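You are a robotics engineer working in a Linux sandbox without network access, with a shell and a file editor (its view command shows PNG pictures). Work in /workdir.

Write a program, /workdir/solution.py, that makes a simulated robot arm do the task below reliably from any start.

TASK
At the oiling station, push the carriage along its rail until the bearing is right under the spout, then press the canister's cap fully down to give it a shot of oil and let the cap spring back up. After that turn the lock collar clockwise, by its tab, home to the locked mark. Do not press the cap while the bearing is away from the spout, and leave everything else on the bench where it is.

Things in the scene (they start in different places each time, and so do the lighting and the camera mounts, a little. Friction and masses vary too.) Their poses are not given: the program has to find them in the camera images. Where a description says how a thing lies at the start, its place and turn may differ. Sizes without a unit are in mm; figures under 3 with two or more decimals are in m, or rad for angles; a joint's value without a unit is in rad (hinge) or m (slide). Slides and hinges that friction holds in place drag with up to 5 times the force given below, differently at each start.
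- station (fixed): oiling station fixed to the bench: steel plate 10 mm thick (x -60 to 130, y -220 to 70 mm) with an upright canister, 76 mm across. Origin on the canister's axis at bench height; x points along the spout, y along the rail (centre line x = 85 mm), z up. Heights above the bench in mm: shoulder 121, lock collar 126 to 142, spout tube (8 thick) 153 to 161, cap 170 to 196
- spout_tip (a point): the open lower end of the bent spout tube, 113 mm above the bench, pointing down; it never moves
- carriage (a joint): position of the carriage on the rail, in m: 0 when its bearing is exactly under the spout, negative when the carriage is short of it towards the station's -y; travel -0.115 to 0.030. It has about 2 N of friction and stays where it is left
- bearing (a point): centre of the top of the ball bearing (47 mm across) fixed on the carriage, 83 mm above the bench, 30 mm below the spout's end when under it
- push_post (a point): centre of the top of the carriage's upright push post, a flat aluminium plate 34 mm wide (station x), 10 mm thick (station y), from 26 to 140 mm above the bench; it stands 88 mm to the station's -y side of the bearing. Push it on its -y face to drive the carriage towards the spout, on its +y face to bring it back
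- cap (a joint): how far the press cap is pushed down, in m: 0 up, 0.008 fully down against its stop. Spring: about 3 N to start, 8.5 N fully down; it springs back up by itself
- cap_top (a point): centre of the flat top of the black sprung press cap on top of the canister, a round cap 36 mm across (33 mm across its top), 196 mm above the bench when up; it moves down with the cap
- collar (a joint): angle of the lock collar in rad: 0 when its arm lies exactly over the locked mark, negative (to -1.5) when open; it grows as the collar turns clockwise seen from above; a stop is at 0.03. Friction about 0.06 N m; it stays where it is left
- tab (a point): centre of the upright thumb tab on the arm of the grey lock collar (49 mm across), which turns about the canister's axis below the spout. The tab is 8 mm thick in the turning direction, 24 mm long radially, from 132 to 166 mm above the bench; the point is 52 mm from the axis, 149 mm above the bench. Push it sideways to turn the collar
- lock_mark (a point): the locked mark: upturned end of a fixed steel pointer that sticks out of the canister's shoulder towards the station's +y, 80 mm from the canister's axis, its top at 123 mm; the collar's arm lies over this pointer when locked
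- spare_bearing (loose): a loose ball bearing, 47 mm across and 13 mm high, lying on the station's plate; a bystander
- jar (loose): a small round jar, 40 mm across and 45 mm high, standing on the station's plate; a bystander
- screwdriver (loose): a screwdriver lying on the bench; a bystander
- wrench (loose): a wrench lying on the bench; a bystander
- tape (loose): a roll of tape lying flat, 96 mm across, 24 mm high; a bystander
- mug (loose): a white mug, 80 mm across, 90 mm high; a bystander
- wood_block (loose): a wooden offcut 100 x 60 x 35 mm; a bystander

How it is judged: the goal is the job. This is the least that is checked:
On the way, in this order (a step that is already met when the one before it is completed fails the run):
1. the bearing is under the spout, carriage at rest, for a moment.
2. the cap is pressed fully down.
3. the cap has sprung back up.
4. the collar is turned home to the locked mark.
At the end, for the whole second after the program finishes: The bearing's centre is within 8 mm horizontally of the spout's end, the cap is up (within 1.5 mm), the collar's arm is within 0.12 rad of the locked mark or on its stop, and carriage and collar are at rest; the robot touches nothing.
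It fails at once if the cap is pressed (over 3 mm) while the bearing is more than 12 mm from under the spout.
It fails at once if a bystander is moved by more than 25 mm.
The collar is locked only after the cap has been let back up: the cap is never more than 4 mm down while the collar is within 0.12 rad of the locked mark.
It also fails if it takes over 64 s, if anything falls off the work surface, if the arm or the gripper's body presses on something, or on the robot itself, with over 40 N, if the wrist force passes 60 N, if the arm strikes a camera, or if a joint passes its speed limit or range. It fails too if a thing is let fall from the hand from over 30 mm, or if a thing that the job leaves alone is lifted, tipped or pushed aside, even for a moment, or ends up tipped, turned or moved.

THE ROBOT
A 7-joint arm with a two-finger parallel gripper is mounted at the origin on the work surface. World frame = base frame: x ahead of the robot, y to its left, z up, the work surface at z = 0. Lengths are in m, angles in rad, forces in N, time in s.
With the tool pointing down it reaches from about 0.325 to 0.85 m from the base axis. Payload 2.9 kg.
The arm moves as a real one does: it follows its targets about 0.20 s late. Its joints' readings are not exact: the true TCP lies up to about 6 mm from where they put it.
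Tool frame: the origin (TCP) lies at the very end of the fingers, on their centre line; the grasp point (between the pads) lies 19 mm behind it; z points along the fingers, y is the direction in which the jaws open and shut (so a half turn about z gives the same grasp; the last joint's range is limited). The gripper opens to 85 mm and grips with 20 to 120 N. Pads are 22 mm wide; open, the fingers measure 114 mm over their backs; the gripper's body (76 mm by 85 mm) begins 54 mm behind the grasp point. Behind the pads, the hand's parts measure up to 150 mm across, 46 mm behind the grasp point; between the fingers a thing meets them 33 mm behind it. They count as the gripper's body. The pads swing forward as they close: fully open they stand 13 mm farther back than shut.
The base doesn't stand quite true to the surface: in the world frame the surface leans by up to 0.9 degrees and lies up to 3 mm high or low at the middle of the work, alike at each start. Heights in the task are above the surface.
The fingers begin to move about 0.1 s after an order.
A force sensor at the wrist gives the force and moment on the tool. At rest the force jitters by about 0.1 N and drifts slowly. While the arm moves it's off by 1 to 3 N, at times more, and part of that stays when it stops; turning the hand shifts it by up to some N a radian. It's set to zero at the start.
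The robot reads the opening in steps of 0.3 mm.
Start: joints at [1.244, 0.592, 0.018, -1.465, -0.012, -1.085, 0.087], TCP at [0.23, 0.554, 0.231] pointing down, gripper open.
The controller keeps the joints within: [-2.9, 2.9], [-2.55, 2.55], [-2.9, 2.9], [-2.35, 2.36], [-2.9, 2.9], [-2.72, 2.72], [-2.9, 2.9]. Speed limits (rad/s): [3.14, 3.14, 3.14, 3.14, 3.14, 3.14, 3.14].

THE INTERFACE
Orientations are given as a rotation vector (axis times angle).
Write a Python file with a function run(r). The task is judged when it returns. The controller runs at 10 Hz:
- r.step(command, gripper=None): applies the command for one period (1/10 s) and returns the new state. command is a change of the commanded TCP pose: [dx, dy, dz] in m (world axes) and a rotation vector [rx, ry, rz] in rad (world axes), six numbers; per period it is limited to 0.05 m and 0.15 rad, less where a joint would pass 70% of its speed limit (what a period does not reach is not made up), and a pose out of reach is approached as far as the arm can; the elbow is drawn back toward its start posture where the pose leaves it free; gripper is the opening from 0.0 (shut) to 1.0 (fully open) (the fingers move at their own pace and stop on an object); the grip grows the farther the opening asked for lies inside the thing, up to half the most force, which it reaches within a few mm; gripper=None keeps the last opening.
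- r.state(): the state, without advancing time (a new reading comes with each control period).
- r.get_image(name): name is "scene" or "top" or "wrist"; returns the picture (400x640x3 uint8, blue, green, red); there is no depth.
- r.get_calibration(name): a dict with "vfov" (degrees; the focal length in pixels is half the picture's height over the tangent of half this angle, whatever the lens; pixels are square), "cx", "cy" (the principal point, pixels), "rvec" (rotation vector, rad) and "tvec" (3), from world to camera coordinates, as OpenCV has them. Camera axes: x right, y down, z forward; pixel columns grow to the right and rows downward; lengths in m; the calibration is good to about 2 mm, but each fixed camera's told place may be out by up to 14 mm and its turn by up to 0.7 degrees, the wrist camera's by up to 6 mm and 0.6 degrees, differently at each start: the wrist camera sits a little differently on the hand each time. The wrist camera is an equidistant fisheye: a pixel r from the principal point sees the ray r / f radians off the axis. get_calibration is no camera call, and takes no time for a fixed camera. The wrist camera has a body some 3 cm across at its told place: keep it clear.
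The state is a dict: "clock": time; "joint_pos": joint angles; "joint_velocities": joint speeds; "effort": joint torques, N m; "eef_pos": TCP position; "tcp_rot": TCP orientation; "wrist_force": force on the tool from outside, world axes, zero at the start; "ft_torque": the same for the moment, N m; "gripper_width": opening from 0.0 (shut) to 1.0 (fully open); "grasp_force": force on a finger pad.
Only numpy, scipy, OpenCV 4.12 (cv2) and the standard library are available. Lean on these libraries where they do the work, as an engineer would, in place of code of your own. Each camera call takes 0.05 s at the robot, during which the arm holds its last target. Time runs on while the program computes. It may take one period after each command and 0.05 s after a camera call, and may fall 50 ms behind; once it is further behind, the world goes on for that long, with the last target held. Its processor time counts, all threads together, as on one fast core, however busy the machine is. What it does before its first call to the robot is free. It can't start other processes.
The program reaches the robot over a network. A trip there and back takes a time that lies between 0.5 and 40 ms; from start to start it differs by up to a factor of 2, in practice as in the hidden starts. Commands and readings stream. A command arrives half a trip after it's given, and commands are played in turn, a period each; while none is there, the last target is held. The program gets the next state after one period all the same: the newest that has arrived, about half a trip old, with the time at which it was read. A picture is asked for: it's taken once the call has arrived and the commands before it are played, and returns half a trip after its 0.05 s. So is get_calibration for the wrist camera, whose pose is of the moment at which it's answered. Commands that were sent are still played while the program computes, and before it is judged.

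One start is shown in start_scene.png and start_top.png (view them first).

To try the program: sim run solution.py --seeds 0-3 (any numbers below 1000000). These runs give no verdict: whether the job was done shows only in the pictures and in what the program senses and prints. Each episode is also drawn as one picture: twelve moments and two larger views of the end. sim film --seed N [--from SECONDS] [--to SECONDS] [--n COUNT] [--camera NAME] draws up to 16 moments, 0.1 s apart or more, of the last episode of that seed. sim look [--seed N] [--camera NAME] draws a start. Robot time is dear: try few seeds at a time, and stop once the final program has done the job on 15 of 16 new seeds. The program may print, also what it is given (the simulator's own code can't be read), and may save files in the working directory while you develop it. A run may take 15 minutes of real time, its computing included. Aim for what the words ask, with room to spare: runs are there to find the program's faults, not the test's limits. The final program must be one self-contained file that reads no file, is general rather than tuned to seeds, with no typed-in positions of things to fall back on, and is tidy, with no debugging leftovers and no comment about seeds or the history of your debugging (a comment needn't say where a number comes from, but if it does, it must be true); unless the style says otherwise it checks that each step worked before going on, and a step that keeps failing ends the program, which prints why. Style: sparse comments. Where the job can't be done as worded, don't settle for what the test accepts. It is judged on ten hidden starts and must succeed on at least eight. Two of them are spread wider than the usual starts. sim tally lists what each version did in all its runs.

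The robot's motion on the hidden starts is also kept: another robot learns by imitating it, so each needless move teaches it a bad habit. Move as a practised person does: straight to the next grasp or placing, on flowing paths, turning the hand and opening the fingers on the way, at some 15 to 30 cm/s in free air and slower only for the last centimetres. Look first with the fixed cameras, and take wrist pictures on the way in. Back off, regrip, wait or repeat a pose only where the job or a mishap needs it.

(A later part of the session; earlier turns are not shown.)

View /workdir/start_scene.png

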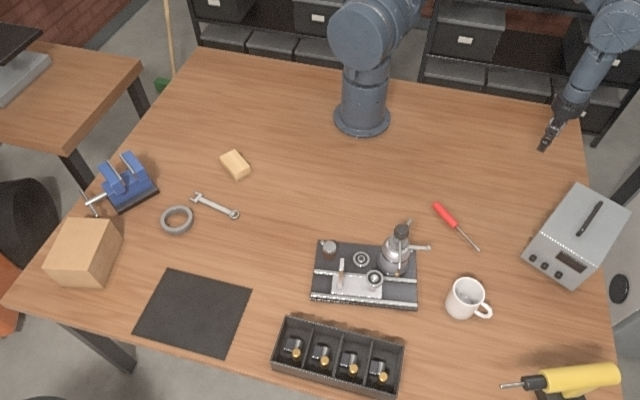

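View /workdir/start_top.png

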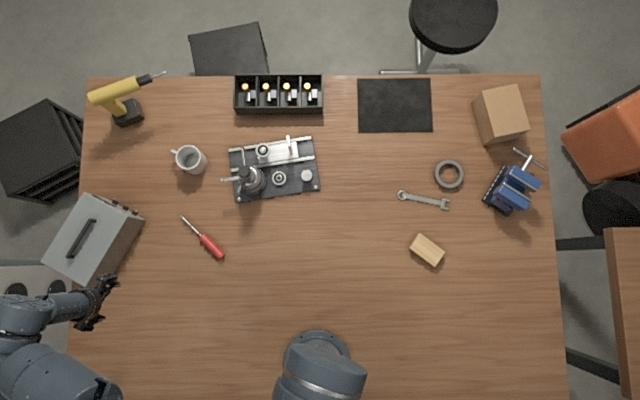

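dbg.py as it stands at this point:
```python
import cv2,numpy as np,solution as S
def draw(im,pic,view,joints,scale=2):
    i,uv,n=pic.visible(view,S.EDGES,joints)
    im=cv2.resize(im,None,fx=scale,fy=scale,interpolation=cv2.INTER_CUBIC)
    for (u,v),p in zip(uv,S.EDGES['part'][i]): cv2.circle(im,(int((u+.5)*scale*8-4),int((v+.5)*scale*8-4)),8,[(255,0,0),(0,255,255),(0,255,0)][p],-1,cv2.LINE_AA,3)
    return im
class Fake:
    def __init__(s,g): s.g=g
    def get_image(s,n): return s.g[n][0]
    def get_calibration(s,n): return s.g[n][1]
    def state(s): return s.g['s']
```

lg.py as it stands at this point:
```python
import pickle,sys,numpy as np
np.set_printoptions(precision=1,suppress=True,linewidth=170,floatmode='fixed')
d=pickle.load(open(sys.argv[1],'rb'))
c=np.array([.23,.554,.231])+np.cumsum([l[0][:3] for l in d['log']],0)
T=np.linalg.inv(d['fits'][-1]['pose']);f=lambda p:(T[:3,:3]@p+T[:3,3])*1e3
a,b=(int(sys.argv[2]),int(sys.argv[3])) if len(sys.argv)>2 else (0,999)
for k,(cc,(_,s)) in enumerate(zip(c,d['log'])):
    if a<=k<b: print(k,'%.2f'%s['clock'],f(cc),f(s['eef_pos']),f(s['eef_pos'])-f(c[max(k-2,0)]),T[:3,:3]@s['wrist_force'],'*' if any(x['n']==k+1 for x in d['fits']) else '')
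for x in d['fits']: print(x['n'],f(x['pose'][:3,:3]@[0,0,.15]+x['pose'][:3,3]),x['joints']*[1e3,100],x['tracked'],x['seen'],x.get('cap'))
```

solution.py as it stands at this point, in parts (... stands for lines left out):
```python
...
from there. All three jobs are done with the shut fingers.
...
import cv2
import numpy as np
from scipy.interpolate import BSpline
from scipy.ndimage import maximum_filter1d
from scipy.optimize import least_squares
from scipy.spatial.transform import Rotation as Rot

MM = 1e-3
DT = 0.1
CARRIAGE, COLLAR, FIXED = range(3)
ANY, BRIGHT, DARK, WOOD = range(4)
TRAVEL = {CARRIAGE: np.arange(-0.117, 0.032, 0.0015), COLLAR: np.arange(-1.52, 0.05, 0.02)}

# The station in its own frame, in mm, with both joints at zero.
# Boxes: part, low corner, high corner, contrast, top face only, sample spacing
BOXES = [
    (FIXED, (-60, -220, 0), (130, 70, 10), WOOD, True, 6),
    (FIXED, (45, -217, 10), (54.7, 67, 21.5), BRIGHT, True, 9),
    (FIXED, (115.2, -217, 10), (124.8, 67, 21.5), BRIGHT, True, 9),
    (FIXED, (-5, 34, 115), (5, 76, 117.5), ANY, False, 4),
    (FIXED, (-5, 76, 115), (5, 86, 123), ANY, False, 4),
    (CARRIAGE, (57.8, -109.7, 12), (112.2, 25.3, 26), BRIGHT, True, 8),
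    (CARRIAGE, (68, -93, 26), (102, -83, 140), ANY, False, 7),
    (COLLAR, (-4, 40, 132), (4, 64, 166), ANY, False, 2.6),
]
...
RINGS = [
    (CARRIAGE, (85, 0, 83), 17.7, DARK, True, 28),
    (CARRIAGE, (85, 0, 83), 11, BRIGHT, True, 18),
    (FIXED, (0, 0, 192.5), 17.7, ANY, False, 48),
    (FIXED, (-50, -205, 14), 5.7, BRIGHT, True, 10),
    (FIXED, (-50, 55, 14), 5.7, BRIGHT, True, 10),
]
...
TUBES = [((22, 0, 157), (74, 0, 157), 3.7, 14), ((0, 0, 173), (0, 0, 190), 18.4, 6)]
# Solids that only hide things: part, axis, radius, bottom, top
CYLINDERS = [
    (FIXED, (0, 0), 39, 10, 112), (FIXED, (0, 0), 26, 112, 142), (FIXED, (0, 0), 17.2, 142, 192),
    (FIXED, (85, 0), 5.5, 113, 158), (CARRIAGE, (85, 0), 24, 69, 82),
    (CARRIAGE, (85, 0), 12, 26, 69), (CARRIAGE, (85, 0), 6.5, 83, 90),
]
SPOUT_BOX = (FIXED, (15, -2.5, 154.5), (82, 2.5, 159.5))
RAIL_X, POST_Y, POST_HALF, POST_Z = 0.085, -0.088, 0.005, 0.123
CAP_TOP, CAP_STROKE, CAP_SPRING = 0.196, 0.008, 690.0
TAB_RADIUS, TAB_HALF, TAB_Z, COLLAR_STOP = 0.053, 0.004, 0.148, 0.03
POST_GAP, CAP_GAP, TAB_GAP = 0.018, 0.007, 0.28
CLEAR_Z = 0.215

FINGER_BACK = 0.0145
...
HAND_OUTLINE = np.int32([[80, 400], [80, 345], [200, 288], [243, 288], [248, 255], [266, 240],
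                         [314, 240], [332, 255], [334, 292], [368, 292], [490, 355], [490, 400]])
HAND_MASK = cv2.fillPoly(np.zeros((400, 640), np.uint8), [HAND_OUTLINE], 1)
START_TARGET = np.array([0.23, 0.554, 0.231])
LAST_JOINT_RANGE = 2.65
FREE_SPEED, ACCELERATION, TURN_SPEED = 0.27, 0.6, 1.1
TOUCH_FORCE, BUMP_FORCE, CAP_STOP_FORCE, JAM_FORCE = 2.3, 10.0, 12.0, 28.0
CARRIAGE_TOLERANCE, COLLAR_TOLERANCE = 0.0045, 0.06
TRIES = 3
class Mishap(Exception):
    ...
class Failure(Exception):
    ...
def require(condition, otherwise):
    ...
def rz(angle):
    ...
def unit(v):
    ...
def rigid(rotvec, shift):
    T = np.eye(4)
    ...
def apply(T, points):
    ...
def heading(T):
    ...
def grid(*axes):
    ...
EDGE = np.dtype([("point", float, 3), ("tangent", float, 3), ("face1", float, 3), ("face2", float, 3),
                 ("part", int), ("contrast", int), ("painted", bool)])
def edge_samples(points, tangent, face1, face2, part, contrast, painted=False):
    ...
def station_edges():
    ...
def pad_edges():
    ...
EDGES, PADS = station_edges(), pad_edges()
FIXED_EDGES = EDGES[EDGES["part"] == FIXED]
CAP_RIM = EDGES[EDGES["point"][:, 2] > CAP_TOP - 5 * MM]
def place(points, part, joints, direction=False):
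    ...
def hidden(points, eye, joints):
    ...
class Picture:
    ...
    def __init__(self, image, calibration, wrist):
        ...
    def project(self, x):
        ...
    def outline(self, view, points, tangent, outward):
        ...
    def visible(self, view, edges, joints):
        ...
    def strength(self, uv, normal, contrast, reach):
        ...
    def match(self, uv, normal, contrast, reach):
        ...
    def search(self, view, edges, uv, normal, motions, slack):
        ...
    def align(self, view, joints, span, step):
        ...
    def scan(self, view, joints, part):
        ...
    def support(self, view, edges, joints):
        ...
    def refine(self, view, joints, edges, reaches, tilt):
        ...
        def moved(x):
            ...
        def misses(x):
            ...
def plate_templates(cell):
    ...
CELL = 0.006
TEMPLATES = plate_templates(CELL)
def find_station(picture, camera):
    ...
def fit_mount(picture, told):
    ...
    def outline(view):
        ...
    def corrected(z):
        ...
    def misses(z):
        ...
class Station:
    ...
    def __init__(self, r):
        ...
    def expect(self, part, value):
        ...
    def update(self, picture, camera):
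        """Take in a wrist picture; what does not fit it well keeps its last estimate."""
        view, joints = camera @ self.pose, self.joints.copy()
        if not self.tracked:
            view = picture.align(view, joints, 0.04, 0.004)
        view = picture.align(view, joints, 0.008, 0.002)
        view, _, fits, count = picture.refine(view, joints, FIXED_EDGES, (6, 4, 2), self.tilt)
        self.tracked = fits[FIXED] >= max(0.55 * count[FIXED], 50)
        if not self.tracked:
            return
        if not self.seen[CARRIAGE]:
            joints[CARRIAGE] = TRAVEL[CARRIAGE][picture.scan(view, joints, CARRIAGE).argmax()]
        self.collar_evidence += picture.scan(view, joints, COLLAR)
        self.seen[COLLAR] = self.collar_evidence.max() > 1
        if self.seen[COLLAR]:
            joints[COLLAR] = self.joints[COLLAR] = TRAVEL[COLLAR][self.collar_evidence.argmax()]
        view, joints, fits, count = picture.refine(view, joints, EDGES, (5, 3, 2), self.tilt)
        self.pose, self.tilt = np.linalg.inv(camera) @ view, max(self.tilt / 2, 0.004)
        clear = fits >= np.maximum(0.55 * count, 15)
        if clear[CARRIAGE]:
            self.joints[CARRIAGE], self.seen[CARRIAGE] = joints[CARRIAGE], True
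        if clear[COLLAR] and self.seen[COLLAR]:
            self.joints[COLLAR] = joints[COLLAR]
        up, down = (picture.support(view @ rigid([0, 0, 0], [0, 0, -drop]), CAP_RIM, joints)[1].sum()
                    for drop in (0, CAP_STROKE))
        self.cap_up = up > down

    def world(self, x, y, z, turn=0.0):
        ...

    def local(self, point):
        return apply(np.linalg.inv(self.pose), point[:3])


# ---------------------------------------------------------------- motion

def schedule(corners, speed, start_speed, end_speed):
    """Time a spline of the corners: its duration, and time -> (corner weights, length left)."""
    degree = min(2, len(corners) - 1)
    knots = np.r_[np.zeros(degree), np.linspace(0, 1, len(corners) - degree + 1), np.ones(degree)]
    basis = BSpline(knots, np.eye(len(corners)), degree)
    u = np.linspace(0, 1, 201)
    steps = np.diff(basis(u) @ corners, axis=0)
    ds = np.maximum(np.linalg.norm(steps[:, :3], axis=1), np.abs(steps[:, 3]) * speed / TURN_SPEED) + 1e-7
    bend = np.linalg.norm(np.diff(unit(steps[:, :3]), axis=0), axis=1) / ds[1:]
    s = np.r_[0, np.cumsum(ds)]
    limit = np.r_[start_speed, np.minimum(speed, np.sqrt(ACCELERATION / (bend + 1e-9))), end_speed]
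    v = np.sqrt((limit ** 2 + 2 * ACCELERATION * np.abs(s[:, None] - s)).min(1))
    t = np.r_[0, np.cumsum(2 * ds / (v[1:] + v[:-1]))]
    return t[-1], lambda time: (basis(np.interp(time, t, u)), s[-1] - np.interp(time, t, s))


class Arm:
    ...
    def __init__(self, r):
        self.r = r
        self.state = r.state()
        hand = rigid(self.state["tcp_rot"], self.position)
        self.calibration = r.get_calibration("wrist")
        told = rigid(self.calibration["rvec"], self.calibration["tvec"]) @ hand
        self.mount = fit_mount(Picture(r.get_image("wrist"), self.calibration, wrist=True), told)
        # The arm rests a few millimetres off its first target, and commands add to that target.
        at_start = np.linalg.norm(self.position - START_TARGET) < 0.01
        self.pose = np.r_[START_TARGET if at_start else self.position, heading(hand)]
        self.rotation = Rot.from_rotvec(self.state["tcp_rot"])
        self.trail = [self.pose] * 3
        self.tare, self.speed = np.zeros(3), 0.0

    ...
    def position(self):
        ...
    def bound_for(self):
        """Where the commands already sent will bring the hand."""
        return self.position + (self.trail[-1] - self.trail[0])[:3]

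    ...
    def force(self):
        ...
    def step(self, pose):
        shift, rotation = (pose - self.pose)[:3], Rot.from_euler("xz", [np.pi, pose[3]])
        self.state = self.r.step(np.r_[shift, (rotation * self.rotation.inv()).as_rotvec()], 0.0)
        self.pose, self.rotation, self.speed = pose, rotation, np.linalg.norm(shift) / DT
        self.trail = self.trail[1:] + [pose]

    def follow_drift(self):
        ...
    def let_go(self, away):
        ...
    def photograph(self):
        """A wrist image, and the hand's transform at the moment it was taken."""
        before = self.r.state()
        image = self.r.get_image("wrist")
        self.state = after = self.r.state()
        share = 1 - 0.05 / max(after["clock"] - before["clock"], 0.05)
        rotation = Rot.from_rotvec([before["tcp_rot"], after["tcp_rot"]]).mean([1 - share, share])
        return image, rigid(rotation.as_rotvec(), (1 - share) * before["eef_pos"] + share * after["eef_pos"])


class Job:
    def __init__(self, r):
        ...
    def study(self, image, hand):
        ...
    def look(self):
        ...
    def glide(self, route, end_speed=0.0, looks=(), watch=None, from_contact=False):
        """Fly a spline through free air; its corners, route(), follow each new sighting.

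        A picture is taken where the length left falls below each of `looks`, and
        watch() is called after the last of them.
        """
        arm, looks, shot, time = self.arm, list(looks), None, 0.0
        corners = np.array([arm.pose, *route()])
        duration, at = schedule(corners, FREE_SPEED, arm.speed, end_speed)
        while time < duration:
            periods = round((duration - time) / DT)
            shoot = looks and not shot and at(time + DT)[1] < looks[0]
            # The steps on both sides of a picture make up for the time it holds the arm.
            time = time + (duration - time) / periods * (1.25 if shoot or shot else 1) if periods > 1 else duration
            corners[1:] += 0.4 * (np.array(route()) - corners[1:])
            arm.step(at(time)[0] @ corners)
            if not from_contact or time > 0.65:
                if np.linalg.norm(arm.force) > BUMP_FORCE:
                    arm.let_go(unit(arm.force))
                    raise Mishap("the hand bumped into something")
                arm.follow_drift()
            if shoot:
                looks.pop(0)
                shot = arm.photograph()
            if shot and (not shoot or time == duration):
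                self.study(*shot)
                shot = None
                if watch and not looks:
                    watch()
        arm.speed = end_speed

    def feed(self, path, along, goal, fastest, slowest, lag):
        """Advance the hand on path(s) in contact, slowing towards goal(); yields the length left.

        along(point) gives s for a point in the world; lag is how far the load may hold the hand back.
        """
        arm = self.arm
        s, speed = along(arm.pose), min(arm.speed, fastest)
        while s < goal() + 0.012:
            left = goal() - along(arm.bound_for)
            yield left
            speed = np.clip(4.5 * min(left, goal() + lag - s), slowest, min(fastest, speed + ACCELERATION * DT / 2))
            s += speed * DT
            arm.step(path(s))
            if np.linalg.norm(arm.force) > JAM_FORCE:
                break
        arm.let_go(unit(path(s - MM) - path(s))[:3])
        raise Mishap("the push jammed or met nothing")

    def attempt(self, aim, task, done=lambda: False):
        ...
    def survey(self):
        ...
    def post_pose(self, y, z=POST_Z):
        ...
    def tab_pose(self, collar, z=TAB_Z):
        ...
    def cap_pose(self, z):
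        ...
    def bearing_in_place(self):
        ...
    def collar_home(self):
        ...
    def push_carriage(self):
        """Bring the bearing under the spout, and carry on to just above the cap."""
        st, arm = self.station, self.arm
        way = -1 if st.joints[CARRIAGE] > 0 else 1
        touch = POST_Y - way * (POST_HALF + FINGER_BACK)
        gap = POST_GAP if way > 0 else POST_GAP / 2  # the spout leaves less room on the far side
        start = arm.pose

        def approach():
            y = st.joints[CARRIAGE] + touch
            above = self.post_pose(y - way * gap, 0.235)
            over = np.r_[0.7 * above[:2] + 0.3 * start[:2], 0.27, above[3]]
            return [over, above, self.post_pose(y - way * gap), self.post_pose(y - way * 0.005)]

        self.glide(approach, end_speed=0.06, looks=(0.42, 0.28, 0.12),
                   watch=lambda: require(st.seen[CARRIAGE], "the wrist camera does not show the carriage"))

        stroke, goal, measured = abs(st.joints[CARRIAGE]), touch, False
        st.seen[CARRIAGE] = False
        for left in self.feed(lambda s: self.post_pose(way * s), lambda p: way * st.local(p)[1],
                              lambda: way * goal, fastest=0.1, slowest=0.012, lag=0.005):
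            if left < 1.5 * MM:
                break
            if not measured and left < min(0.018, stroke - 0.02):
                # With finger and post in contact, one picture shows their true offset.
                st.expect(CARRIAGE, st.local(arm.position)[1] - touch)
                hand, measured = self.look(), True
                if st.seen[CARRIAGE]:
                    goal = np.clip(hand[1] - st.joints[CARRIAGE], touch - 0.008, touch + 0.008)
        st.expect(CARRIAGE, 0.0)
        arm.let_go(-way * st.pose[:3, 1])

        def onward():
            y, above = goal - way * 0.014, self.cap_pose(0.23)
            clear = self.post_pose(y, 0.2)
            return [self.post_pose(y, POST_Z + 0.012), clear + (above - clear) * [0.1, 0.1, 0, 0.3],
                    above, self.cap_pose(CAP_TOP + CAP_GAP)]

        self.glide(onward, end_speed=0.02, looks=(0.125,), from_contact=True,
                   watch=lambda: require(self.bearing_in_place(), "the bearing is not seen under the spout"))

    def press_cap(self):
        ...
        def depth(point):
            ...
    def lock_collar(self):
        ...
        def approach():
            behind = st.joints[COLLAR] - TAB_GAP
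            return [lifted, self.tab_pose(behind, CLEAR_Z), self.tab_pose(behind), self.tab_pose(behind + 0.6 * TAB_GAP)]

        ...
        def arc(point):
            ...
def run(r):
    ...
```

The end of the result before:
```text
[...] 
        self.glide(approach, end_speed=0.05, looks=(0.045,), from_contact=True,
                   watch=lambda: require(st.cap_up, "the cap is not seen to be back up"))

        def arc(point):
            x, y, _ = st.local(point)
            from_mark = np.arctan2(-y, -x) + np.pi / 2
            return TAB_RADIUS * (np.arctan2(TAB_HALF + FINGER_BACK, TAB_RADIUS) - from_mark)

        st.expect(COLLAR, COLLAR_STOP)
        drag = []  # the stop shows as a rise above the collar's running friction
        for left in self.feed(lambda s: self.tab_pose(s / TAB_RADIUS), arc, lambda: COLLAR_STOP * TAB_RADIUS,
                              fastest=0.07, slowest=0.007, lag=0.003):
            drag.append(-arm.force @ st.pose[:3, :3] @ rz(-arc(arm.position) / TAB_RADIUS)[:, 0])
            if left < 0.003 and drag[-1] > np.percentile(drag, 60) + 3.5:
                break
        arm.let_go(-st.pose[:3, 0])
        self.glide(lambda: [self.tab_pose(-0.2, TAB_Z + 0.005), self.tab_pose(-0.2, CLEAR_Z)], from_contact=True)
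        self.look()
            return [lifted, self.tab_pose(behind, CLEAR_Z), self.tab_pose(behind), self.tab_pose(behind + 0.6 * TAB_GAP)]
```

```bash
cd /workdir; python3 - <<'E'
s=open('solution.py').read()
s=s.replace('''            return [lifted, self.tab_pose(behind, CLEAR_Z), self.tab_pose(behind), self.tab_pose(behind + 0.6 * TAB_GAP)]
''','''            near = behind + 0.6 * TAB_GAP
            return [lifted, self.tab_pose(behind, CLEAR_Z), self.tab_pose(behind), self.tab_pose(near)]
''')
s=s.replace("def schedule(corners, speed, start_speed, end_speed)","def schedule(corners, start_speed, end_speed)").replace("* speed / TURN_SPEED","* FREE_SPEED / TURN_SPEED").replace("np.minimum(speed, np.sqrt","np.minimum(FREE_SPEED, np.sqrt").replace("schedule(corners, FREE_SPEED, arm.speed","schedule(corners, arm.speed")
s=s.replace("# The station in its own frame, in mm, with both joints at zero.","# The station's shape in its own frame, in mm, with both joints at zero.").replace("RAIL_X, POST_Y, POST_HALF, POST_Z =","\n# Places and clearances for the hand, in m and rad.\nRAIL_X, POST_Y, POST_HALF, POST_Z =")
open('solution.py','w').write(s)
E
cat > inj.py <<'E'

_feed=Job.feed;_n=[0]
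def feed(self,path,along,goal,**k):
    _n[0]+=1;n=_n[0]
    g=(lambda:goal()+.010) if n==1 else goal
    for i,left in enumerate(_feed(self,path,along,g,**k)):
        if n==3 and i==1: raise Mishap('injected cap')
        if n==5 and i==6: self.arm.let_go(unit(self.arm.force)); raise Mishap('injected collar')
        yield left
Job.feed=feed
_sv=Job.survey
def survey(self): _sv(self); print('  survey',self.station.joints,self.station.seen)
Job.survey=survey
E
cat solution.py inj.py rec_tail.py > dev.py; sim run dev.py --seeds 11
cat > rob.py <<'E'
from dbg import *
import pickle,glob,copy
rng=np.random.default_rng(0)
for f in sorted(glob.glob('d/r_*.pkl')):
    d=pickle.load(open(f,'rb'))
    st0=S.Station(Fake(dict(top=([i for n,i in d['imgs'] if n=='top'][0],d['cal']['top']))))
    pics=[S.Picture(d['imgs'][x['k']][1],d['cal']['wrist'],True) for x in d['fits'][:3]];ref=d['fits'][2]
    o=[]
    for t in range(8):
        st=copy.deepcopy(st0);a=rng.uniform(0,7)
        st.pose=S.rigid([0,0,S.heading(ref['pose'])+rng.uniform(-.05,.05)],[*(ref['pose'][:2,3]+.04*np.array([np.cos(a),np.sin(a)])),0]);st.joints[0]=rng.uniform(-.11,-.03)
        tr=''
        for p,x in zip(pics,d['fits']): st.update(p,x['camera']);tr+='FT'[int(st.tracked)]
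        e=np.linalg.norm(S.apply(st.pose-ref['pose'],np.array([.085,-.15,.12])))*1e3
        o.append(tr+(':%.0f'%e)+('' if all(st.seen) and abs(st.joints-ref['joints'])[0]<.003 and abs(st.joints-ref['joints'])[1]<.06 else '!'))
    print(f,'coarse err %.0f'%(1e3*np.linalg.norm((st0.pose-ref['pose'])[:2,3])),*o)
E
python3 rob.py
```

```text
seed 11: ran (15.77 s)
  peaks (forces smoothed over 0.04 s; joint_speed as a share of its limit): {'wrist_N': 32.01, 'joint_speed': 0.37}
  printed:
    While trying to lock the collar: injected cap
      survey [ 0.0006 -0.76  ] [True, np.True_]
    Done: bearing +1.2 mm from the spout, collar at +0.017 rad
    rec /workdir/d/r_5399.pkl
seed 11 drawn, picture: /workdir/pics/film_26_11.png
1 run
d/r_0514.pkl coarse err 1 TTT:0 TTT:0 TTT:0 TTT:0 TTT:0 TTT:0 TTT:0 TTT:0
d/r_0832.pkl coarse err 1 TTT:0 TTT:0 TTT:0 TTT:0 TTT:0 TTT:0 TTT:0 TTT:0
d/r_3020.pkl coarse err 23 TTT:2 TTT:2 TTT:2 TTT:2 TTT:2 TTT:2 TTT:2 TTT:2
d/r_4442.pkl coarse err 4 TTT:0 TTT:0 TTT:0 TTT:0 TTT:0 TTT:0 TTT:0 TTT:0
d/r_4469.pkl coarse err 12 TTT:0 TTT:0 TTT:0 TTT:0 TTT:0 TTT:0 TTT:0 TTT:0
d/r_5185.pkl coarse err 15 TTT:0 TTT:0 TTT:0 TTT:0 TTT:0 TTT:0 TTT:0 TTT:0
d/r_5234.pkl coarse err 17 TTT:2 TTT:2 TTT:2 TTT:2 TTT:2 TTT:2 TTT:2 TTT:2
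d/r_5399.pkl coarse err 17 TTT:0 TTT:0 TTT:1 TTT:0 TTT:0 TTT:0 TTT:0 TTT:0
d/r_5671.pkl coarse err 11 TTT:0 TTT:0 TTT:0 TTT:0 TTT:0 TTT:0 TTT:0 TTT:0
d/r_5964.pkl coarse err 10 TTT:2 TTT:2 TTT:2 FTT:1 TTT:2 TTT:2 TTT:2 TTT:2
d/r_9766.pkl coarse err 3 TTT:0 TTT:0 TTT:0 TTT:0 TTT:0 TTT:0 TTT:0 TTT:0
```

```bash
cd /workdir; python3 lg.py d/r_5399.pkl 28 62; python3 rp.py 5399:2,3,4
```

View /workdir/z.png

```text
28 3.20 [  84.8 -219.4  171.0] [  75.0 -214.0  209.8] [-6.9  0.3  4.0] [-1.5 -1.0 -0.1] 
29 3.30 [  84.8 -218.3  150.3] [  83.4 -218.4  194.2] [-1.0  0.4  4.6] [-0.5  0.1 -0.6] 
30 3.40 [  84.9 -215.7  134.8] [  87.8 -220.2  176.9] [ 3.0 -0.9  5.9] [-0.1  0.2  0.1] 
31 3.50 [  84.9 -211.6  125.3] [  87.2 -219.9  157.8] [ 2.3 -1.6  7.5] [-0.6 -0.1  0.1] 
32 3.60 [  84.9 -206.5  122.5] [  86.9 -217.5  142.6] [ 2.0 -1.7  7.8] [-0.5 -0.4 -0.3] 
33 3.70 [  84.8 -197.5  122.2] [  86.1 -213.7  131.9] [ 1.2 -2.1  6.6] [-0.8  1.0 -0.5] 
34 3.80 [  84.8 -187.5  122.1] [  85.1 -210.6  126.7] [ 0.2 -4.1  4.2] [-0.7 -1.0 -1.0] 
35 3.90 [  84.8 -177.5  122.0] [  85.5 -200.5  124.8] [ 0.7 -3.1  2.5] [-0.0  0.2 -0.6] 
36 4.00 [  84.8 -167.5  121.9] [  85.7 -191.3  123.8] [ 0.9 -3.8  1.7] [-0.1 -6.2  6.7] 
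37 4.10 [  84.7 -157.5  121.8] [  85.6 -180.3  122.3] [ 0.8 -2.8  0.2] [ 0.7 -5.5  5.3] 
38 4.20 [  84.7 -147.5  121.6] [  85.4 -170.2  121.2] [ 0.7 -2.7 -0.7] [ 0.5 -5.2  5.3] 
39 4.30 [  84.7 -137.5  121.5] [  85.2 -160.2  120.1] [ 0.4 -2.8 -1.7] [ 1.1 -5.2  4.7] 
40 4.40 [  84.7 -127.5  121.4] [  84.9 -150.3  119.2] [ 0.1 -2.8 -2.4] [ 1.8 -5.1  5.8] 
41 4.50 [  84.7 -117.5  121.3] [  84.6 -140.4  118.5] [-0.1 -2.9 -3.1] [ 1.6 -5.7  5.6] 
42 4.60 [  84.7 -107.9  121.2] [  84.4 -130.5  117.9] [-0.3 -3.0 -3.5] [ 1.4 -4.8  5.6] *
43 4.77 [ 83.8 -98.1 122.8] [  84.2 -114.8  117.1] [-0.5  2.6 -4.2] [ 1.5 -3.8  4.8] 
44 4.87 [  83.8 -119.8  123.0] [  84.1 -109.1  117.1] [-0.6 -1.2 -4.1] [ 4.5 -5.8 -2.9] 
45 4.97 [  83.6 -118.6  129.9] [  82.9 -106.1  117.4] [-0.9 -8.0 -5.3] [-1.0  0.8  0.1] 
46 5.07 [  82.5 -116.3  142.7] [  83.2 -111.0  119.9] [-0.6  8.8 -3.1] [-1.5  0.3 -0.7] 
47 5.17 [  80.4 -112.9  160.5] [  84.1 -114.3  128.7] [ 0.5  4.3 -1.2] [ 0.8 -0.5 -0.0] 
48 5.27 [  77.8 -109.1  175.3] [  78.1 -112.6  140.7] [-4.4  3.7 -2.0] [-0.7  0.7 -0.4] 
49 5.37 [  72.1 -100.9  188.2] [  77.3 -112.7  157.3] [-3.0  0.2 -3.2] [-0.2  0.1  0.5] 
50 5.47 [ 58.6 -81.6 202.6] [  75.0 -108.8  172.6] [-2.8  0.3 -2.7] [-0.1  0.2 -0.4] 
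51 5.62 [ 40.9 -56.4 212.5] [ 67.1 -92.3 195.5] [-5.0  8.6  7.3] [-0.5  1.2  0.8] *
52 5.72 [ 27.0 -36.8 218.2] [ 60.6 -79.0 205.7] [2.0 2.6 3.1] [ 0.1 -2.1  0.0] 
53 5.83 [ 15.4 -20.2 220.6] [ 47.0 -58.4 213.5] [ 6.1 -2.1  1.0] [-0.7 -0.2 -0.2] 
54 5.92 [  6.7  -7.7 219.4] [ 33.8 -39.1 219.4] [ 6.8 -2.3  1.2] [0.1 1.1 0.2] 
55 6.03 [  1.4  -0.2 214.8] [ 22.0 -22.8 222.2] [ 6.7 -2.6  1.5] [-0.6  0.3 -0.1] 
56 6.12 [ -0.9   3.1 208.0] [ 10.8 -10.9 221.2] [ 4.1 -3.2  1.8] [-0.2  0.6  0.8] 
57 6.22 [ -1.2   3.4 203.7] [  3.3  -3.5 217.2] [ 1.9 -3.3  2.3] [-0.6  0.9 -0.7] 
58 6.33 [ -1.1   3.4 201.7] [  1.9   0.1 214.1] [ 2.8 -3.0  6.1] [-0.2  0.3 -0.2] 
59 6.42 [ -1.1   3.4 199.7] [  1.6   0.3 211.3] [ 2.7 -3.2  7.6] [-0.4  0.8 -0.1] 
60 6.53 [ -1.1   3.4 197.7] [  0.8  -0.2 207.3] [ 1.9 -3.6  5.6] [-0.9 -0.0 -0.1] 
61 6.62 [ -1.1   3.3 195.7] [ -0.7   3.4 202.4] [ 0.5 -0.0  2.7] [-0.7  1.4 -0.3] 
17 [  1.7   3.6 152.5] [-97.0   0.0] True [True, np.False_] False
22 [  1.6  -1.7 148.5] [-93.2 -76.7] True [True, np.True_] False
27 [ -0.6  -1.3 146.7] [-92.4 -75.6] True [True, np.True_] True
43 [ -1.4   3.1 148.4] [-24.7 -78.0] True [True, np.True_] False
52 [ -1.0   2.8 150.8] [ -0.8 -78.0] True [True, np.True_] False
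81 [ -0.1   0.3 146.6] [  0.9 -76.6] True [True, np.True_] True
99 [  0.7   0.8 148.7] [  0.6 -76.0] True [True, np.True_] True
109 [ -0.2  -0.7 146.8] [  1.4 -75.6] True [True, np.True_] True
138 [  0.0   0.0 150.0] [1.2 1.7] True [True, np.True_] True
5399 0 [2.3 4.9 5.9] [  9.0 -11.1  -7.0] [-97.0   0.0] TTFF [72 74 72] [ 95  50 272] [-0.1 -0.3] 0.072
5399 1 [ 2.2 -0.4  1.8] [13.8 -4.0 -1.9] [-93.2 -76.7] TTTF [74 57 81] [118  50 323] [ 1.9 -1.4] 0.051
5399 2 [ 0.0 -0.0 -0.0] [22.0 -3.1 -3.4] [-92.4 -75.6] TTTT [ 57 100  91] [105  16 234] [ 3.1 -1.4] 0.05
5399 3 [-0.8  4.5  1.8] [21.5 -3.4 -2.7] [-24.7 -78.0] TTTF [91  0 78] [ 72   0 123] [ 3.1 -1.4] 0.05
5399 4 [-0.4  4.1  4.2] [14.1 -3.6 -3.0] [ -0.8 -78.0] TTTF [81  0 78] [ 87   0 157] [ 3.1 -1.4] 0.054
5399 5 [ 0.5  1.6 -0.0] [17.0 -1.9  2.4] [  0.9 -76.6] TTTT [76 90 86] [ 69  30 236] [ 6.0 -1.1] 0.049
5399 6 [1.4 2.1 2.0] [27.3 -0.8  4.6] [  0.6 -76.0] TTTT [85 54 93] [ 92  50 329] [ 2.7 -0.5] 0.062
5399 7 [0.4 0.6 0.1] [13.6 -0.4  7.9] [  1.4 -75.6] TTTT [66 80 82] [ 74  40 251] [6.1 0.6] 0.054
5399 8 [0.6 1.3 3.3] [20.1 -0.9  8.7] [1.2 1.7] TTTT [82 68 87] [ 86  32 166] [1.8 0.0] 0.045
```

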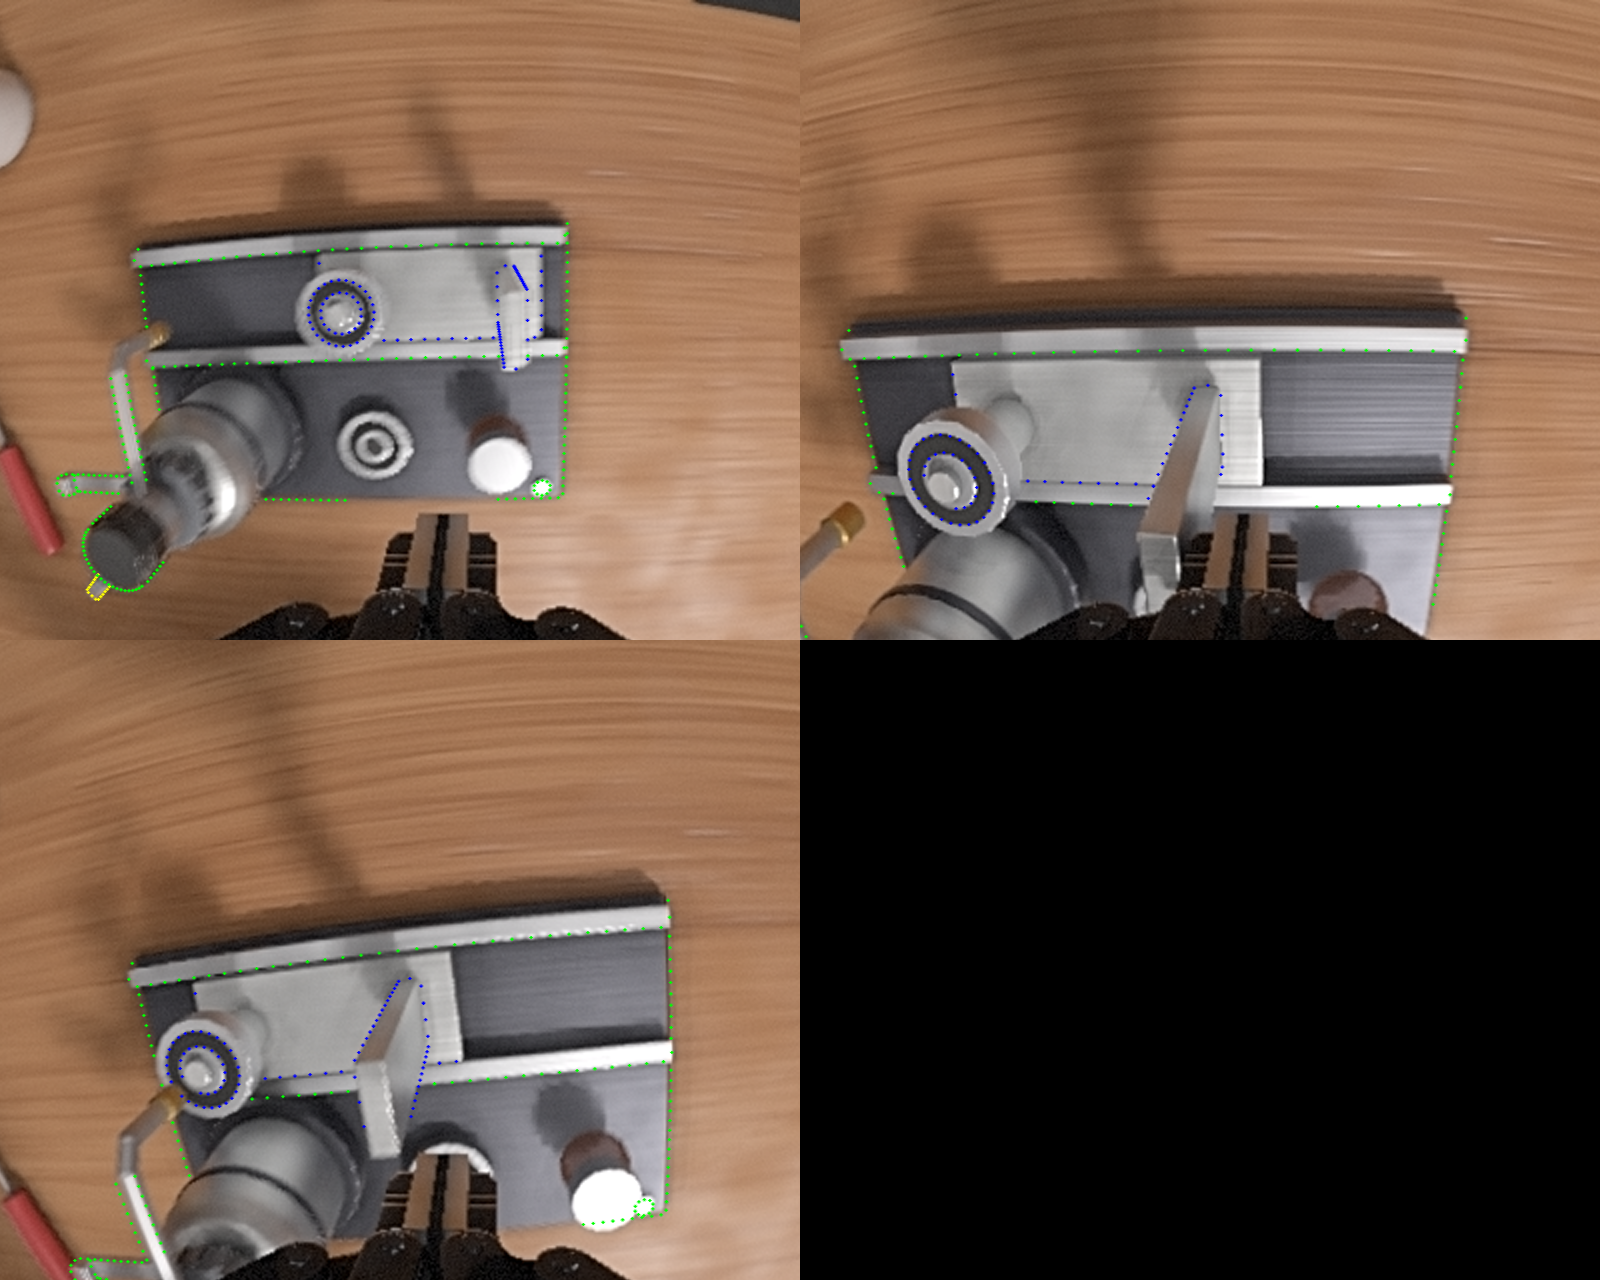

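```bash
cd /workdir; python3 - <<'E'
s=open('solution.py').read()
def rep(a,b):
    global s
    assert s.count(a)==1,(s.count(a),a)
    s=s.replace(a,b)
rep("DT = 0.1\n","DT, ARM_DELAY, IMAGE_AGE = 0.1, 0.2, 0.06\n")
rep("        self.trail = [self.pose] * 3\n","        self.trail = []\n")
rep('''        return self.position + (self.trail[-1] - self.trail[0])[:3]
''','''        clock, *targets = np.transpose(self.trail[-6:])
        return self.position + self.pose[:3] - [np.interp(clock[-1] - ARM_DELAY, clock, t) for t in targets]
''')
rep("        self.trail = self.trail[1:] + [pose]\n",'''        self.trail.append([self.state["clock"], *pose[:3]])\n''')
rep('''        share = 1 - 0.05 / max(after["clock"] - before["clock"], 0.05)
''','''        self.trail.append([after["clock"], *self.pose[:3]])
        share = 1 - IMAGE_AGE / max(after["clock"] - before["clock"], IMAGE_AGE)
''')
rep('''            left = goal() - along(arm.bound_for)
            yield left
            speed = np.clip(4.5 * min(left, goal() + lag - s), slowest, min(fastest, speed + ACCELERATION * DT / 2))
''','''            yield goal() - along(arm.bound_for)
            left = goal() - max(along(arm.bound_for), s - lag)
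            speed = np.clip(4.5 * left, slowest, min(fastest, speed + ACCELERATION * DT / 2))
''')
rep("stroke, goal, measured = abs(st.joints[CARRIAGE]), touch, False","first, goal, measured = st.joints[CARRIAGE], touch, False")
rep('''            if not measured and left < min(0.018, stroke - 0.02):
''','''            carriage = st.local(arm.position)[1] - touch
            if not measured and left < 0.018 and way * (carriage - first) > 0.006:
''')
rep("st.expect(CARRIAGE, st.local(arm.position)[1] - touch)","st.expect(CARRIAGE, carriage)")
rep("if left < 1.5 * MM:","if left < MM:")
rep("clear = fits >= np.maximum(0.55 * count, 15)","clear = fits >= np.maximum(0.5 * count, 15)")
open('solution.py','w').write(s)
E
cat solution.py inj.py rec_tail.py > dev.py; sim run dev.py --seeds 11;python3 lg.py d/r_5399.pkl 36 135
```

```text
seed 11: ran (23.09 s)
  peaks (forces smoothed over 0.04 s; joint_speed as a share of its limit): {'wrist_N': 25.27, 'joint_speed': 0.37}
  printed:
    While trying to push the bearing under the spout: the bearing is not seen under the spout
      survey [ 0.0113 -0.7499] [True, np.True_]
    While trying to press the cap: injected cap
      survey [ 0.0006 -0.7574] [True, np.True_]
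    While trying to lock the collar: injected collar
      survey [ 0.0003 -0.22  ] [True, np.True_]
    Done: bearing +1.5 mm from the spout, collar at +0.016 rad
    rec /workdir/d/r_5399.pkl
seed 11 drawn, picture: /workdir/pics/film_27_11.png
1 run
36 4.00 [  84.1 -165.1  123.2] [  85.1 -189.2  125.3] [ 1.0 -4.1  1.8] [-0.1 -6.4  7.0] 
37 4.10 [  84.1 -155.1  123.1] [  85.0 -177.8  123.7] [ 0.9 -2.8  0.3] [ 0.6 -5.5  5.4] 
38 4.20 [  84.1 -145.1  122.9] [  84.9 -167.9  122.7] [ 0.8 -2.8 -0.6] [ 0.5 -5.2  5.3] 
39 4.30 [  84.0 -135.1  122.8] [  84.6 -158.0  121.6] [ 0.5 -2.9 -1.5] [ 1.0 -5.2  4.7] 
40 4.40 [  84.0 -125.1  122.6] [  84.3 -148.1  120.7] [ 0.3 -3.0 -2.2] [ 1.7 -5.1  5.8] 
41 4.50 [  84.0 -115.1  122.5] [  84.1 -138.1  120.0] [ 0.1 -3.0 -2.8] [ 1.5 -5.7  5.6] 
42 4.60 [  84.0 -105.5  122.4] [  83.9 -128.2  119.4] [-0.1 -3.1 -3.2] [ 1.3 -4.8  5.6] *
43 4.77 [ 83.9 -97.5 123.7] [  83.7 -112.5  118.6] [-0.3  2.6 -3.9] [ 1.4 -3.8  4.9] 
44 4.87 [ 83.9 -94.5 123.7] [  83.6 -107.4  118.5] [-0.3 -1.9 -3.9] [ 2.2 -5.8  4.9] 
45 4.97 [ 83.9 -93.3 123.7] [  83.7 -101.2  118.6] [-0.3 -3.7 -5.1] [ 3.2 -5.0 -2.5] 
46 5.07 [ 83.9 -92.1 123.7] [ 83.7 -97.4 118.7] [-0.2 -2.9 -5.0] [ 1.8 -4.6 -4.2] 
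47 5.17 [  83.9 -102.3  123.8] [ 83.7 -95.7 118.7] [-0.2 -2.4 -5.0] [ 3.5 -5.0 -3.5] 
48 5.27 [  83.8 -107.4  128.8] [ 83.4 -95.1 118.9] [-0.5 -3.0 -4.8] [ 4.1 -4.6 -2.3] 
49 5.37 [  82.9 -112.7  140.7] [ 82.8 -96.8 119.7] [-1.2  5.5 -4.1] [-1.0  1.0 -0.6] 
50 5.47 [  80.8 -113.4  158.8] [  84.8 -103.5  126.6] [ 1.0  3.9 -2.2] [ 0.7  0.3 -0.9] 
51 5.57 [  78.4 -110.3  174.5] [  79.4 -107.2  138.7] [-3.4  5.5 -2.0] [-0.2 -0.0 -0.7] 
52 5.67 [  73.0 -102.6  187.7] [  77.1 -108.6  155.6] [-3.7  4.8 -3.2] [-0.8  1.3 -1.0] 
53 5.77 [ 63.2 -88.5 199.7] [  76.2 -111.2  172.8] [-2.2 -0.9 -1.7] [-0.4 -2.0  0.1] 
54 5.87 [ 45.2 -63.0 211.4] [  70.7 -104.1  186.5] [-2.3 -1.5 -1.2] [-0.4 -0.9  0.0] 
55 6.03 [ 26.9 -37.0 218.1] [ 60.4 -76.7 208.5] [-2.8 11.8  8.8] [-0.6  1.8  0.5] *
56 6.12 [ 26.9 -36.9 221.2] [ 48.3 -61.7 215.2] [3.1 1.2 3.7] [-0.2 -1.4  0.2] 
57 6.22 [ 26.2 -36.1 230.5] [ 38.0 -45.3 220.6] [11.1 -8.3  2.6] [-0.9  1.8 -0.4] 
58 6.33 [ 23.2 -32.4 245.2] [ 33.1 -39.7 226.0] [ 6.3 -2.9  4.8] [ 0.3  0.4 -0.5] 
59 6.42 [ 16.4 -24.4 259.0] [ 26.1 -36.8 232.7] [-0.1 -0.7  2.2] [-0.4  0.6 -1.4] 
60 6.53 [  5.8 -11.9 269.5] [ 19.4 -34.9 244.1] [-3.7 -2.5 -1.0] [-1.0  0.3 -0.8] 
61 6.62 [ -9.4   5.9 276.5] [ 13.9 -27.9 258.3] [-2.6 -3.5 -0.7] [-0.7 -0.1 -0.5] 
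62 6.72 [-23.6  22.3 278.9] [  8.6  -9.9 271.8] [2.8 2.0 2.3] [1.8 1.3 0.9] 
63 6.83 [-33.7  34.2 279.2] [ -4.7   7.3 279.1] [4.7 1.5 2.6] [0.1 1.2 0.3] 
64 6.92 [-39.9  41.3 278.9] [-18.7  22.1 282.2] [ 4.9 -0.2  3.3] [ 0.2 -0.4  1.4] 
65 7.03 [-41.9  43.6 278.8] [-30.9  32.9 281.8] [ 2.9 -1.3  2.6] [-1.0  0.9  0.2] *
66 7.18 [-38.1  40.9 278.6] [-41.0  40.5 279.7] [-1.2 -0.7  0.8] [-1.5  0.5 -0.0] 
67 7.35 [-26.4  32.6 277.8] [-41.8  41.4 279.2] [ 0.1 -2.2  0.5] [-0.6  0.4 -0.4] *
68 7.45 [ -6.9  18.7 276.2] [-40.2  39.1 279.2] [-2.1 -1.8  0.6] [-2.4  1.2 -0.5] 
69 7.61 [ 19.0   0.3 272.6] [-16.8  25.4 279.4] [ 9.6 -7.2  1.6] [-1.0 -0.3 -0.6] *
70 7.71 [ 39.6 -14.5 268.0] [  0.1  16.4 277.3] [ 7.1 -2.3  1.1] [-1.3  1.2  0.5] 
71 7.81 [ 56.0 -26.2 261.8] [ 21.3   2.4 273.8] [2.4 2.1 1.2] [0.3 0.6 1.0] 
72 7.91 [ 66.8 -34.0 254.1] [ 40.1 -11.9 268.3] [0.5 2.6 0.4] [-0.7 -0.7 -0.1] 
73 8.01 [ 75.2 -40.1 241.7] [ 55.1 -23.4 261.4] [-0.9  2.8 -0.4] [-0.0  0.1  0.2] 
74 8.11 [ 82.8 -45.7 216.2] [ 63.6 -32.5 252.7] [-3.2  1.5 -1.4] [0.0 0.3 0.5] 
75 8.27 [ 85.6 -47.8 185.2] [ 77.6 -42.1 227.8] [  2.5  -2.0 -13.9] [-0.4 -0.6 -1.1] *
76 8.37 [ 85.3 -48.1 158.4] [ 87.5 -44.0 212.8] [ 4.7  1.7 -3.4] [ 0.6 -0.0  2.4] 
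77 8.47 [ 85.1 -48.9 138.9] [ 91.3 -46.1 188.8] [5.7 1.6 3.6] [0.4 0.5 0.1] 
78 8.57 [ 84.9 -50.2 126.7] [ 90.6 -47.8 163.5] [5.3 0.3 5.2] [-0.1 -0.4 -0.6] 
79 8.67 [ 84.9 -52.1 122.4] [ 90.0 -49.2 143.7] [ 5.0 -0.4  4.8] [-0.3 -0.1 -0.3] 
80 8.77 [ 84.7 -59.3 122.4] [ 88.9 -50.1 130.9] [4.0 0.0 4.2] [-0.3  0.7 -0.6] 
81 8.87 [ 84.7 -63.5 122.5] [ 87.2 -53.4 125.4] [ 2.4 -1.3  3.0] [-0.3  0.6 -0.2] 
82 8.97 [ 84.7 -65.2 122.5] [ 87.1 -58.6 124.4] [2.3 0.7 2.0] [-1.5  5.0  4.2] 
83 9.07 [ 84.7 -67.0 122.5] [ 87.0 -61.3 123.3] [2.2 2.2 0.9] [0.3 5.3 5.5] 
84 9.17 [ 84.7 -68.7 122.5] [ 86.8 -63.8 122.8] [2.1 1.4 0.3] [0.9 5.2 5.4] *
85 9.32 [ 84.4 -69.6 122.9] [ 86.6 -66.4 122.1] [ 1.8  0.7 -0.4] [1.2 5.4 5.4] 
86 9.43 [ 84.4 -70.8 122.9] [ 86.4 -67.2 121.8] [ 1.7  1.5 -0.7] [1.5 5.7 5.1] 
87 9.53 [ 84.4 -62.2 122.9] [ 86.2 -67.9 121.4] [ 1.8  1.7 -1.5] [2.2 5.2 4.3] 
88 9.62 [ 84.2 -59.4 129.2] [ 85.3 -68.0 121.0] [ 0.8  2.8 -1.9] [0.2 1.8 0.5] 
89 9.72 [ 83.2 -56.1 141.5] [ 84.9 -67.3 121.0] [ 0.4 -5.1 -1.9] [-0.6 -0.7 -0.3] 
90 9.82 [ 81.1 -53.3 159.7] [ 82.0 -62.0 125.4] [-2.2 -2.6 -3.7] [ 0.1  0.0 -1.1] 
91 9.93 [ 76.7 -50.2 180.6] [ 77.6 -55.4 137.9] [-5.6  0.7 -3.5] [-1.2  0.1 -0.8] 
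92 10.09 [ 65.8 -42.9 197.1] [ 78.3 -50.8 169.8] [-2.8  2.5 10.1] [0.7 0.5 2.0] *
93 10.19 [ 48.6 -31.3 210.1] [ 73.4 -48.9 181.6] [-3.3  1.3  1.0] [ 0.0 -0.6 -0.9] 
94 10.29 [ 28.6 -18.0 218.5] [ 66.3 -40.6 196.2] [ 0.5  2.3 -0.9] [ 0.5 -0.6 -0.1] 
95 10.39 [ 13.4  -7.8 220.8] [ 53.7 -28.8 210.2] [5.1 2.6 0.1] [ 0.1 -0.3  0.5] 
96 10.49 [  4.2  -1.7 217.3] [ 36.3 -16.5 218.7] [7.7 1.5 0.3] [-0.2  1.0  0.4] 
97 10.59 [  0.0   1.1 209.2] [ 20.3  -7.1 221.8] [6.9 0.8 1.1] [-0.5  0.7  0.9] 
98 10.69 [ -0.5   1.4 203.6] [  7.6  -1.5 219.0] [3.4 0.2 1.7] [-1.6  1.0  0.7] 
99 10.79 [ -0.5   1.4 201.6] [  3.3   2.0 213.9] [3.3 1.0 4.8] [-1.0  0.9 -0.6] 
100 10.89 [ -0.5   1.4 204.7] [  2.4   2.7 211.0] [2.9 1.3 7.4] [-0.8  0.4 -0.1] 
101 10.99 [ -0.7   1.7 214.0] [  1.2   1.8 208.7] [1.7 0.4 7.1] [-0.0  0.5 -0.3] 
102 11.09 [ -1.9   3.0 229.4] [  1.3   1.8 208.8] [1.8 0.4 4.1] [-0.2  0.3  0.5] 
103 11.19 [ -5.6   7.0 249.8] [ -4.3  -0.1 210.2] [-3.6 -1.8 -3.8] [-1.0  0.9 -2.3] 
104 11.29 [-11.7  13.2 264.9] [ -7.0  -0.8 224.7] [-5.2 -3.8 -4.7] [ 0.3  0.4 -0.6] 
105 11.39 [-18.2  19.7 273.3] [ -8.6   4.1 243.2] [-3.0 -2.9 -6.6] [-0.7  0.1  0.6] 
106 11.49 [-25.2  26.8 278.1] [-13.4  10.1 258.2] [-1.7 -3.1 -6.7] [-0.9  0.3  0.4] 
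107 11.59 [-31.9  33.4 280.1] [-17.0  17.7 269.3] [ 1.1 -2.0 -3.9] [-0.8  0.2 -0.3] 
108 11.69 [-36.6  38.2 280.5] [-20.5  26.1 276.8] [ 4.7 -0.7 -1.2] [0.7 0.6 0.3] 
109 11.79 [-39.4  41.0 280.5] [-27.2  32.0 279.3] [ 4.7 -1.4 -0.8] [ 0.2 -0.0  0.2] 
110 11.89 [-40.4  42.0 280.4] [-32.2  36.5 280.3] [ 4.4 -1.7 -0.2] [-0.7  0.3  0.3] *
111 12.05 [-39.4  40.9 279.3] [-36.8  40.1 280.4] [ 2.6 -0.9 -0.0] [-0.6  0.7 -0.1] 
112 12.15 [-36.3  37.8 276.1] [-38.0  40.9 280.1] [ 2.4 -1.1 -0.3] [-0.5  0.4  0.2] 
113 12.25 [-31.1  32.6 270.4] [-38.0  40.8 280.0] [ 1.4 -0.1  0.7] [-0.3  0.1  0.1] 
114 12.35 [-23.8  25.3 261.7] [-37.8  39.0 279.2] [-1.5  1.2  3.1] [-0.5  1.2  1.4] 
115 12.45 [-15.0  16.4 249.3] [-36.5  32.6 272.4] [-5.5  0.0  2.0] [-1.4  0.8  0.8] 
116 12.55 [ -7.1   8.4 234.8] [-31.3  26.2 262.1] [-7.5  0.9  0.4] [-1.6 -0.1  0.8] 
117 12.65 [ -1.6   2.9 219.1] [-23.3  18.8 250.1] [-8.3  2.4  0.8] [-0.9  0.8  0.4] 
118 12.75 [  0.3   0.9 207.5] [-16.1  11.9 235.6] [-9.0  3.4  0.8] [-0.3  0.3 -0.2] 
119 12.85 [  0.5   0.7 202.1] [ -9.9   7.5 221.9] [-8.3  4.6  2.8] [-0.3  0.5 -0.5] 
120 12.95 [  0.5   0.7 200.1] [ -3.6   6.5 212.2] [-3.9  5.5  4.7] [-0.3  0.4 -0.4] 
121 13.05 [  0.5   0.7 198.1] [  0.1   4.8 206.5] [-0.4  4.1  4.4] [0.4 0.4 0.0] 
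122 13.15 [  0.5   0.7 196.1] [  0.3   2.2 202.8] [-0.2  1.5  2.7] [-0.5  0.3  0.2] 
123 13.25 [  0.5   0.7 194.1] [  1.0   0.1 200.6] [ 0.5 -0.5  2.5] [-1.0  0.7  0.4] 
124 13.35 [  0.5   0.7 192.1] [  1.3  -1.7 198.4] [ 0.8 -2.3  2.3] [-0.4  0.5 -0.1] 
125 13.45 [  0.5   0.6 190.1] [  1.3  -1.7 196.0] [ 0.8 -2.4  1.8] [ 0.3 -2.6  3.8] 
126 13.55 [  0.5   0.6 189.7] [  1.2  -1.4 193.5] [ 0.7 -2.1  1.4] [ 0.3 -5.1  5.9] 
127 13.65 [  0.5   0.6 189.5] [  1.1  -0.9 191.6] [ 0.6 -1.6  1.5] [ 1.2 -5.9  6.6] 
128 13.75 [  0.5   0.6 189.2] [  1.1  -0.9 190.9] [ 0.6 -1.6  1.2] [ 1.2 -6.8  7.2] 
129 13.85 [  0.5   0.6 189.0] [  1.1  -0.9 190.5] [ 0.6 -1.5  1.0] [ 1.8 -7.5  7.4] 
130 13.95 [  0.5   0.6 188.7] [  1.0  -0.7 190.0] [ 0.5 -1.3  0.8] [ 1.7 -6.8  7.8] 
131 14.05 [  0.5   0.6 188.5] [  1.0  -0.4 189.7] [ 0.5 -1.0  0.7] [ 0.8 -7.2 11.3] 
132 14.15 [  0.5   0.6 188.2] [  1.0  -0.4 189.6] [ 0.5 -1.1  0.9] [-0.5 -6.2 17.3] 
133 14.25 [  0.5   0.7 194.6] [  1.0  -0.4 189.5] [ 0.5 -1.1  1.1] [-1.8 -5.7 22.5] 
134 14.35 [ -0.1   0.8 201.2] [  1.1  -0.5 189.5] [ 0.6 -1.1  1.3] [-3.5 -4.6 24.8] 
17 [  1.2   6.8 152.9] [-97.0   0.0] True [True, np.False_] False
22 [  0.3   1.1 149.0] [-93.1 -77.2] True [True, np.True_] False
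27 [ -1.4   1.0 147.5] [-92.4 -75.6] True [True, np.True_] True
43 [ -1.4   2.7 149.1] [-22.9 -78.0] True [True, np.True_] False
56 [ -1.3   1.9 149.5] [ 10.4 -78.0] True [True, np.True_] False
66 [  0.2   0.5 149.0] [ 11.3 -75.0] True [True, np.True_] True
68 [  0.4   0.6 149.0] [ 11.1 -73.7] True [True, np.True_] True
70 [  0.6   0.4 149.5] [ 11.1 -73.5] True [True, np.True_] True
76 [ -0.2   0.1 149.1] [ 11.4 -76.0] True [True, np.True_] False
85 [ -0.6   0.4 149.5] [  5.7 -76.0] True [True, np.True_] False
93 [ -0.4   1.1 150.7] [  1.4 -76.0] True [True, np.True_] False
111 [  0.5   0.5 149.1] [  0.6 -75.7] True [True, np.True_] True
144 [  0.1   0.2 149.4] [  1.0 -76.2] True [True, np.True_] True
172 [  0.6   0.8 149.6] [  0.3 -22.0] True [True, np.True_] True
186 [  0.1  -0.4 150.3] [  1.7 -22.8] True [True, np.True_] True
207 [  0.0  -0.0 150.0] [1.5 1.6] True [True, np.True_] True
```

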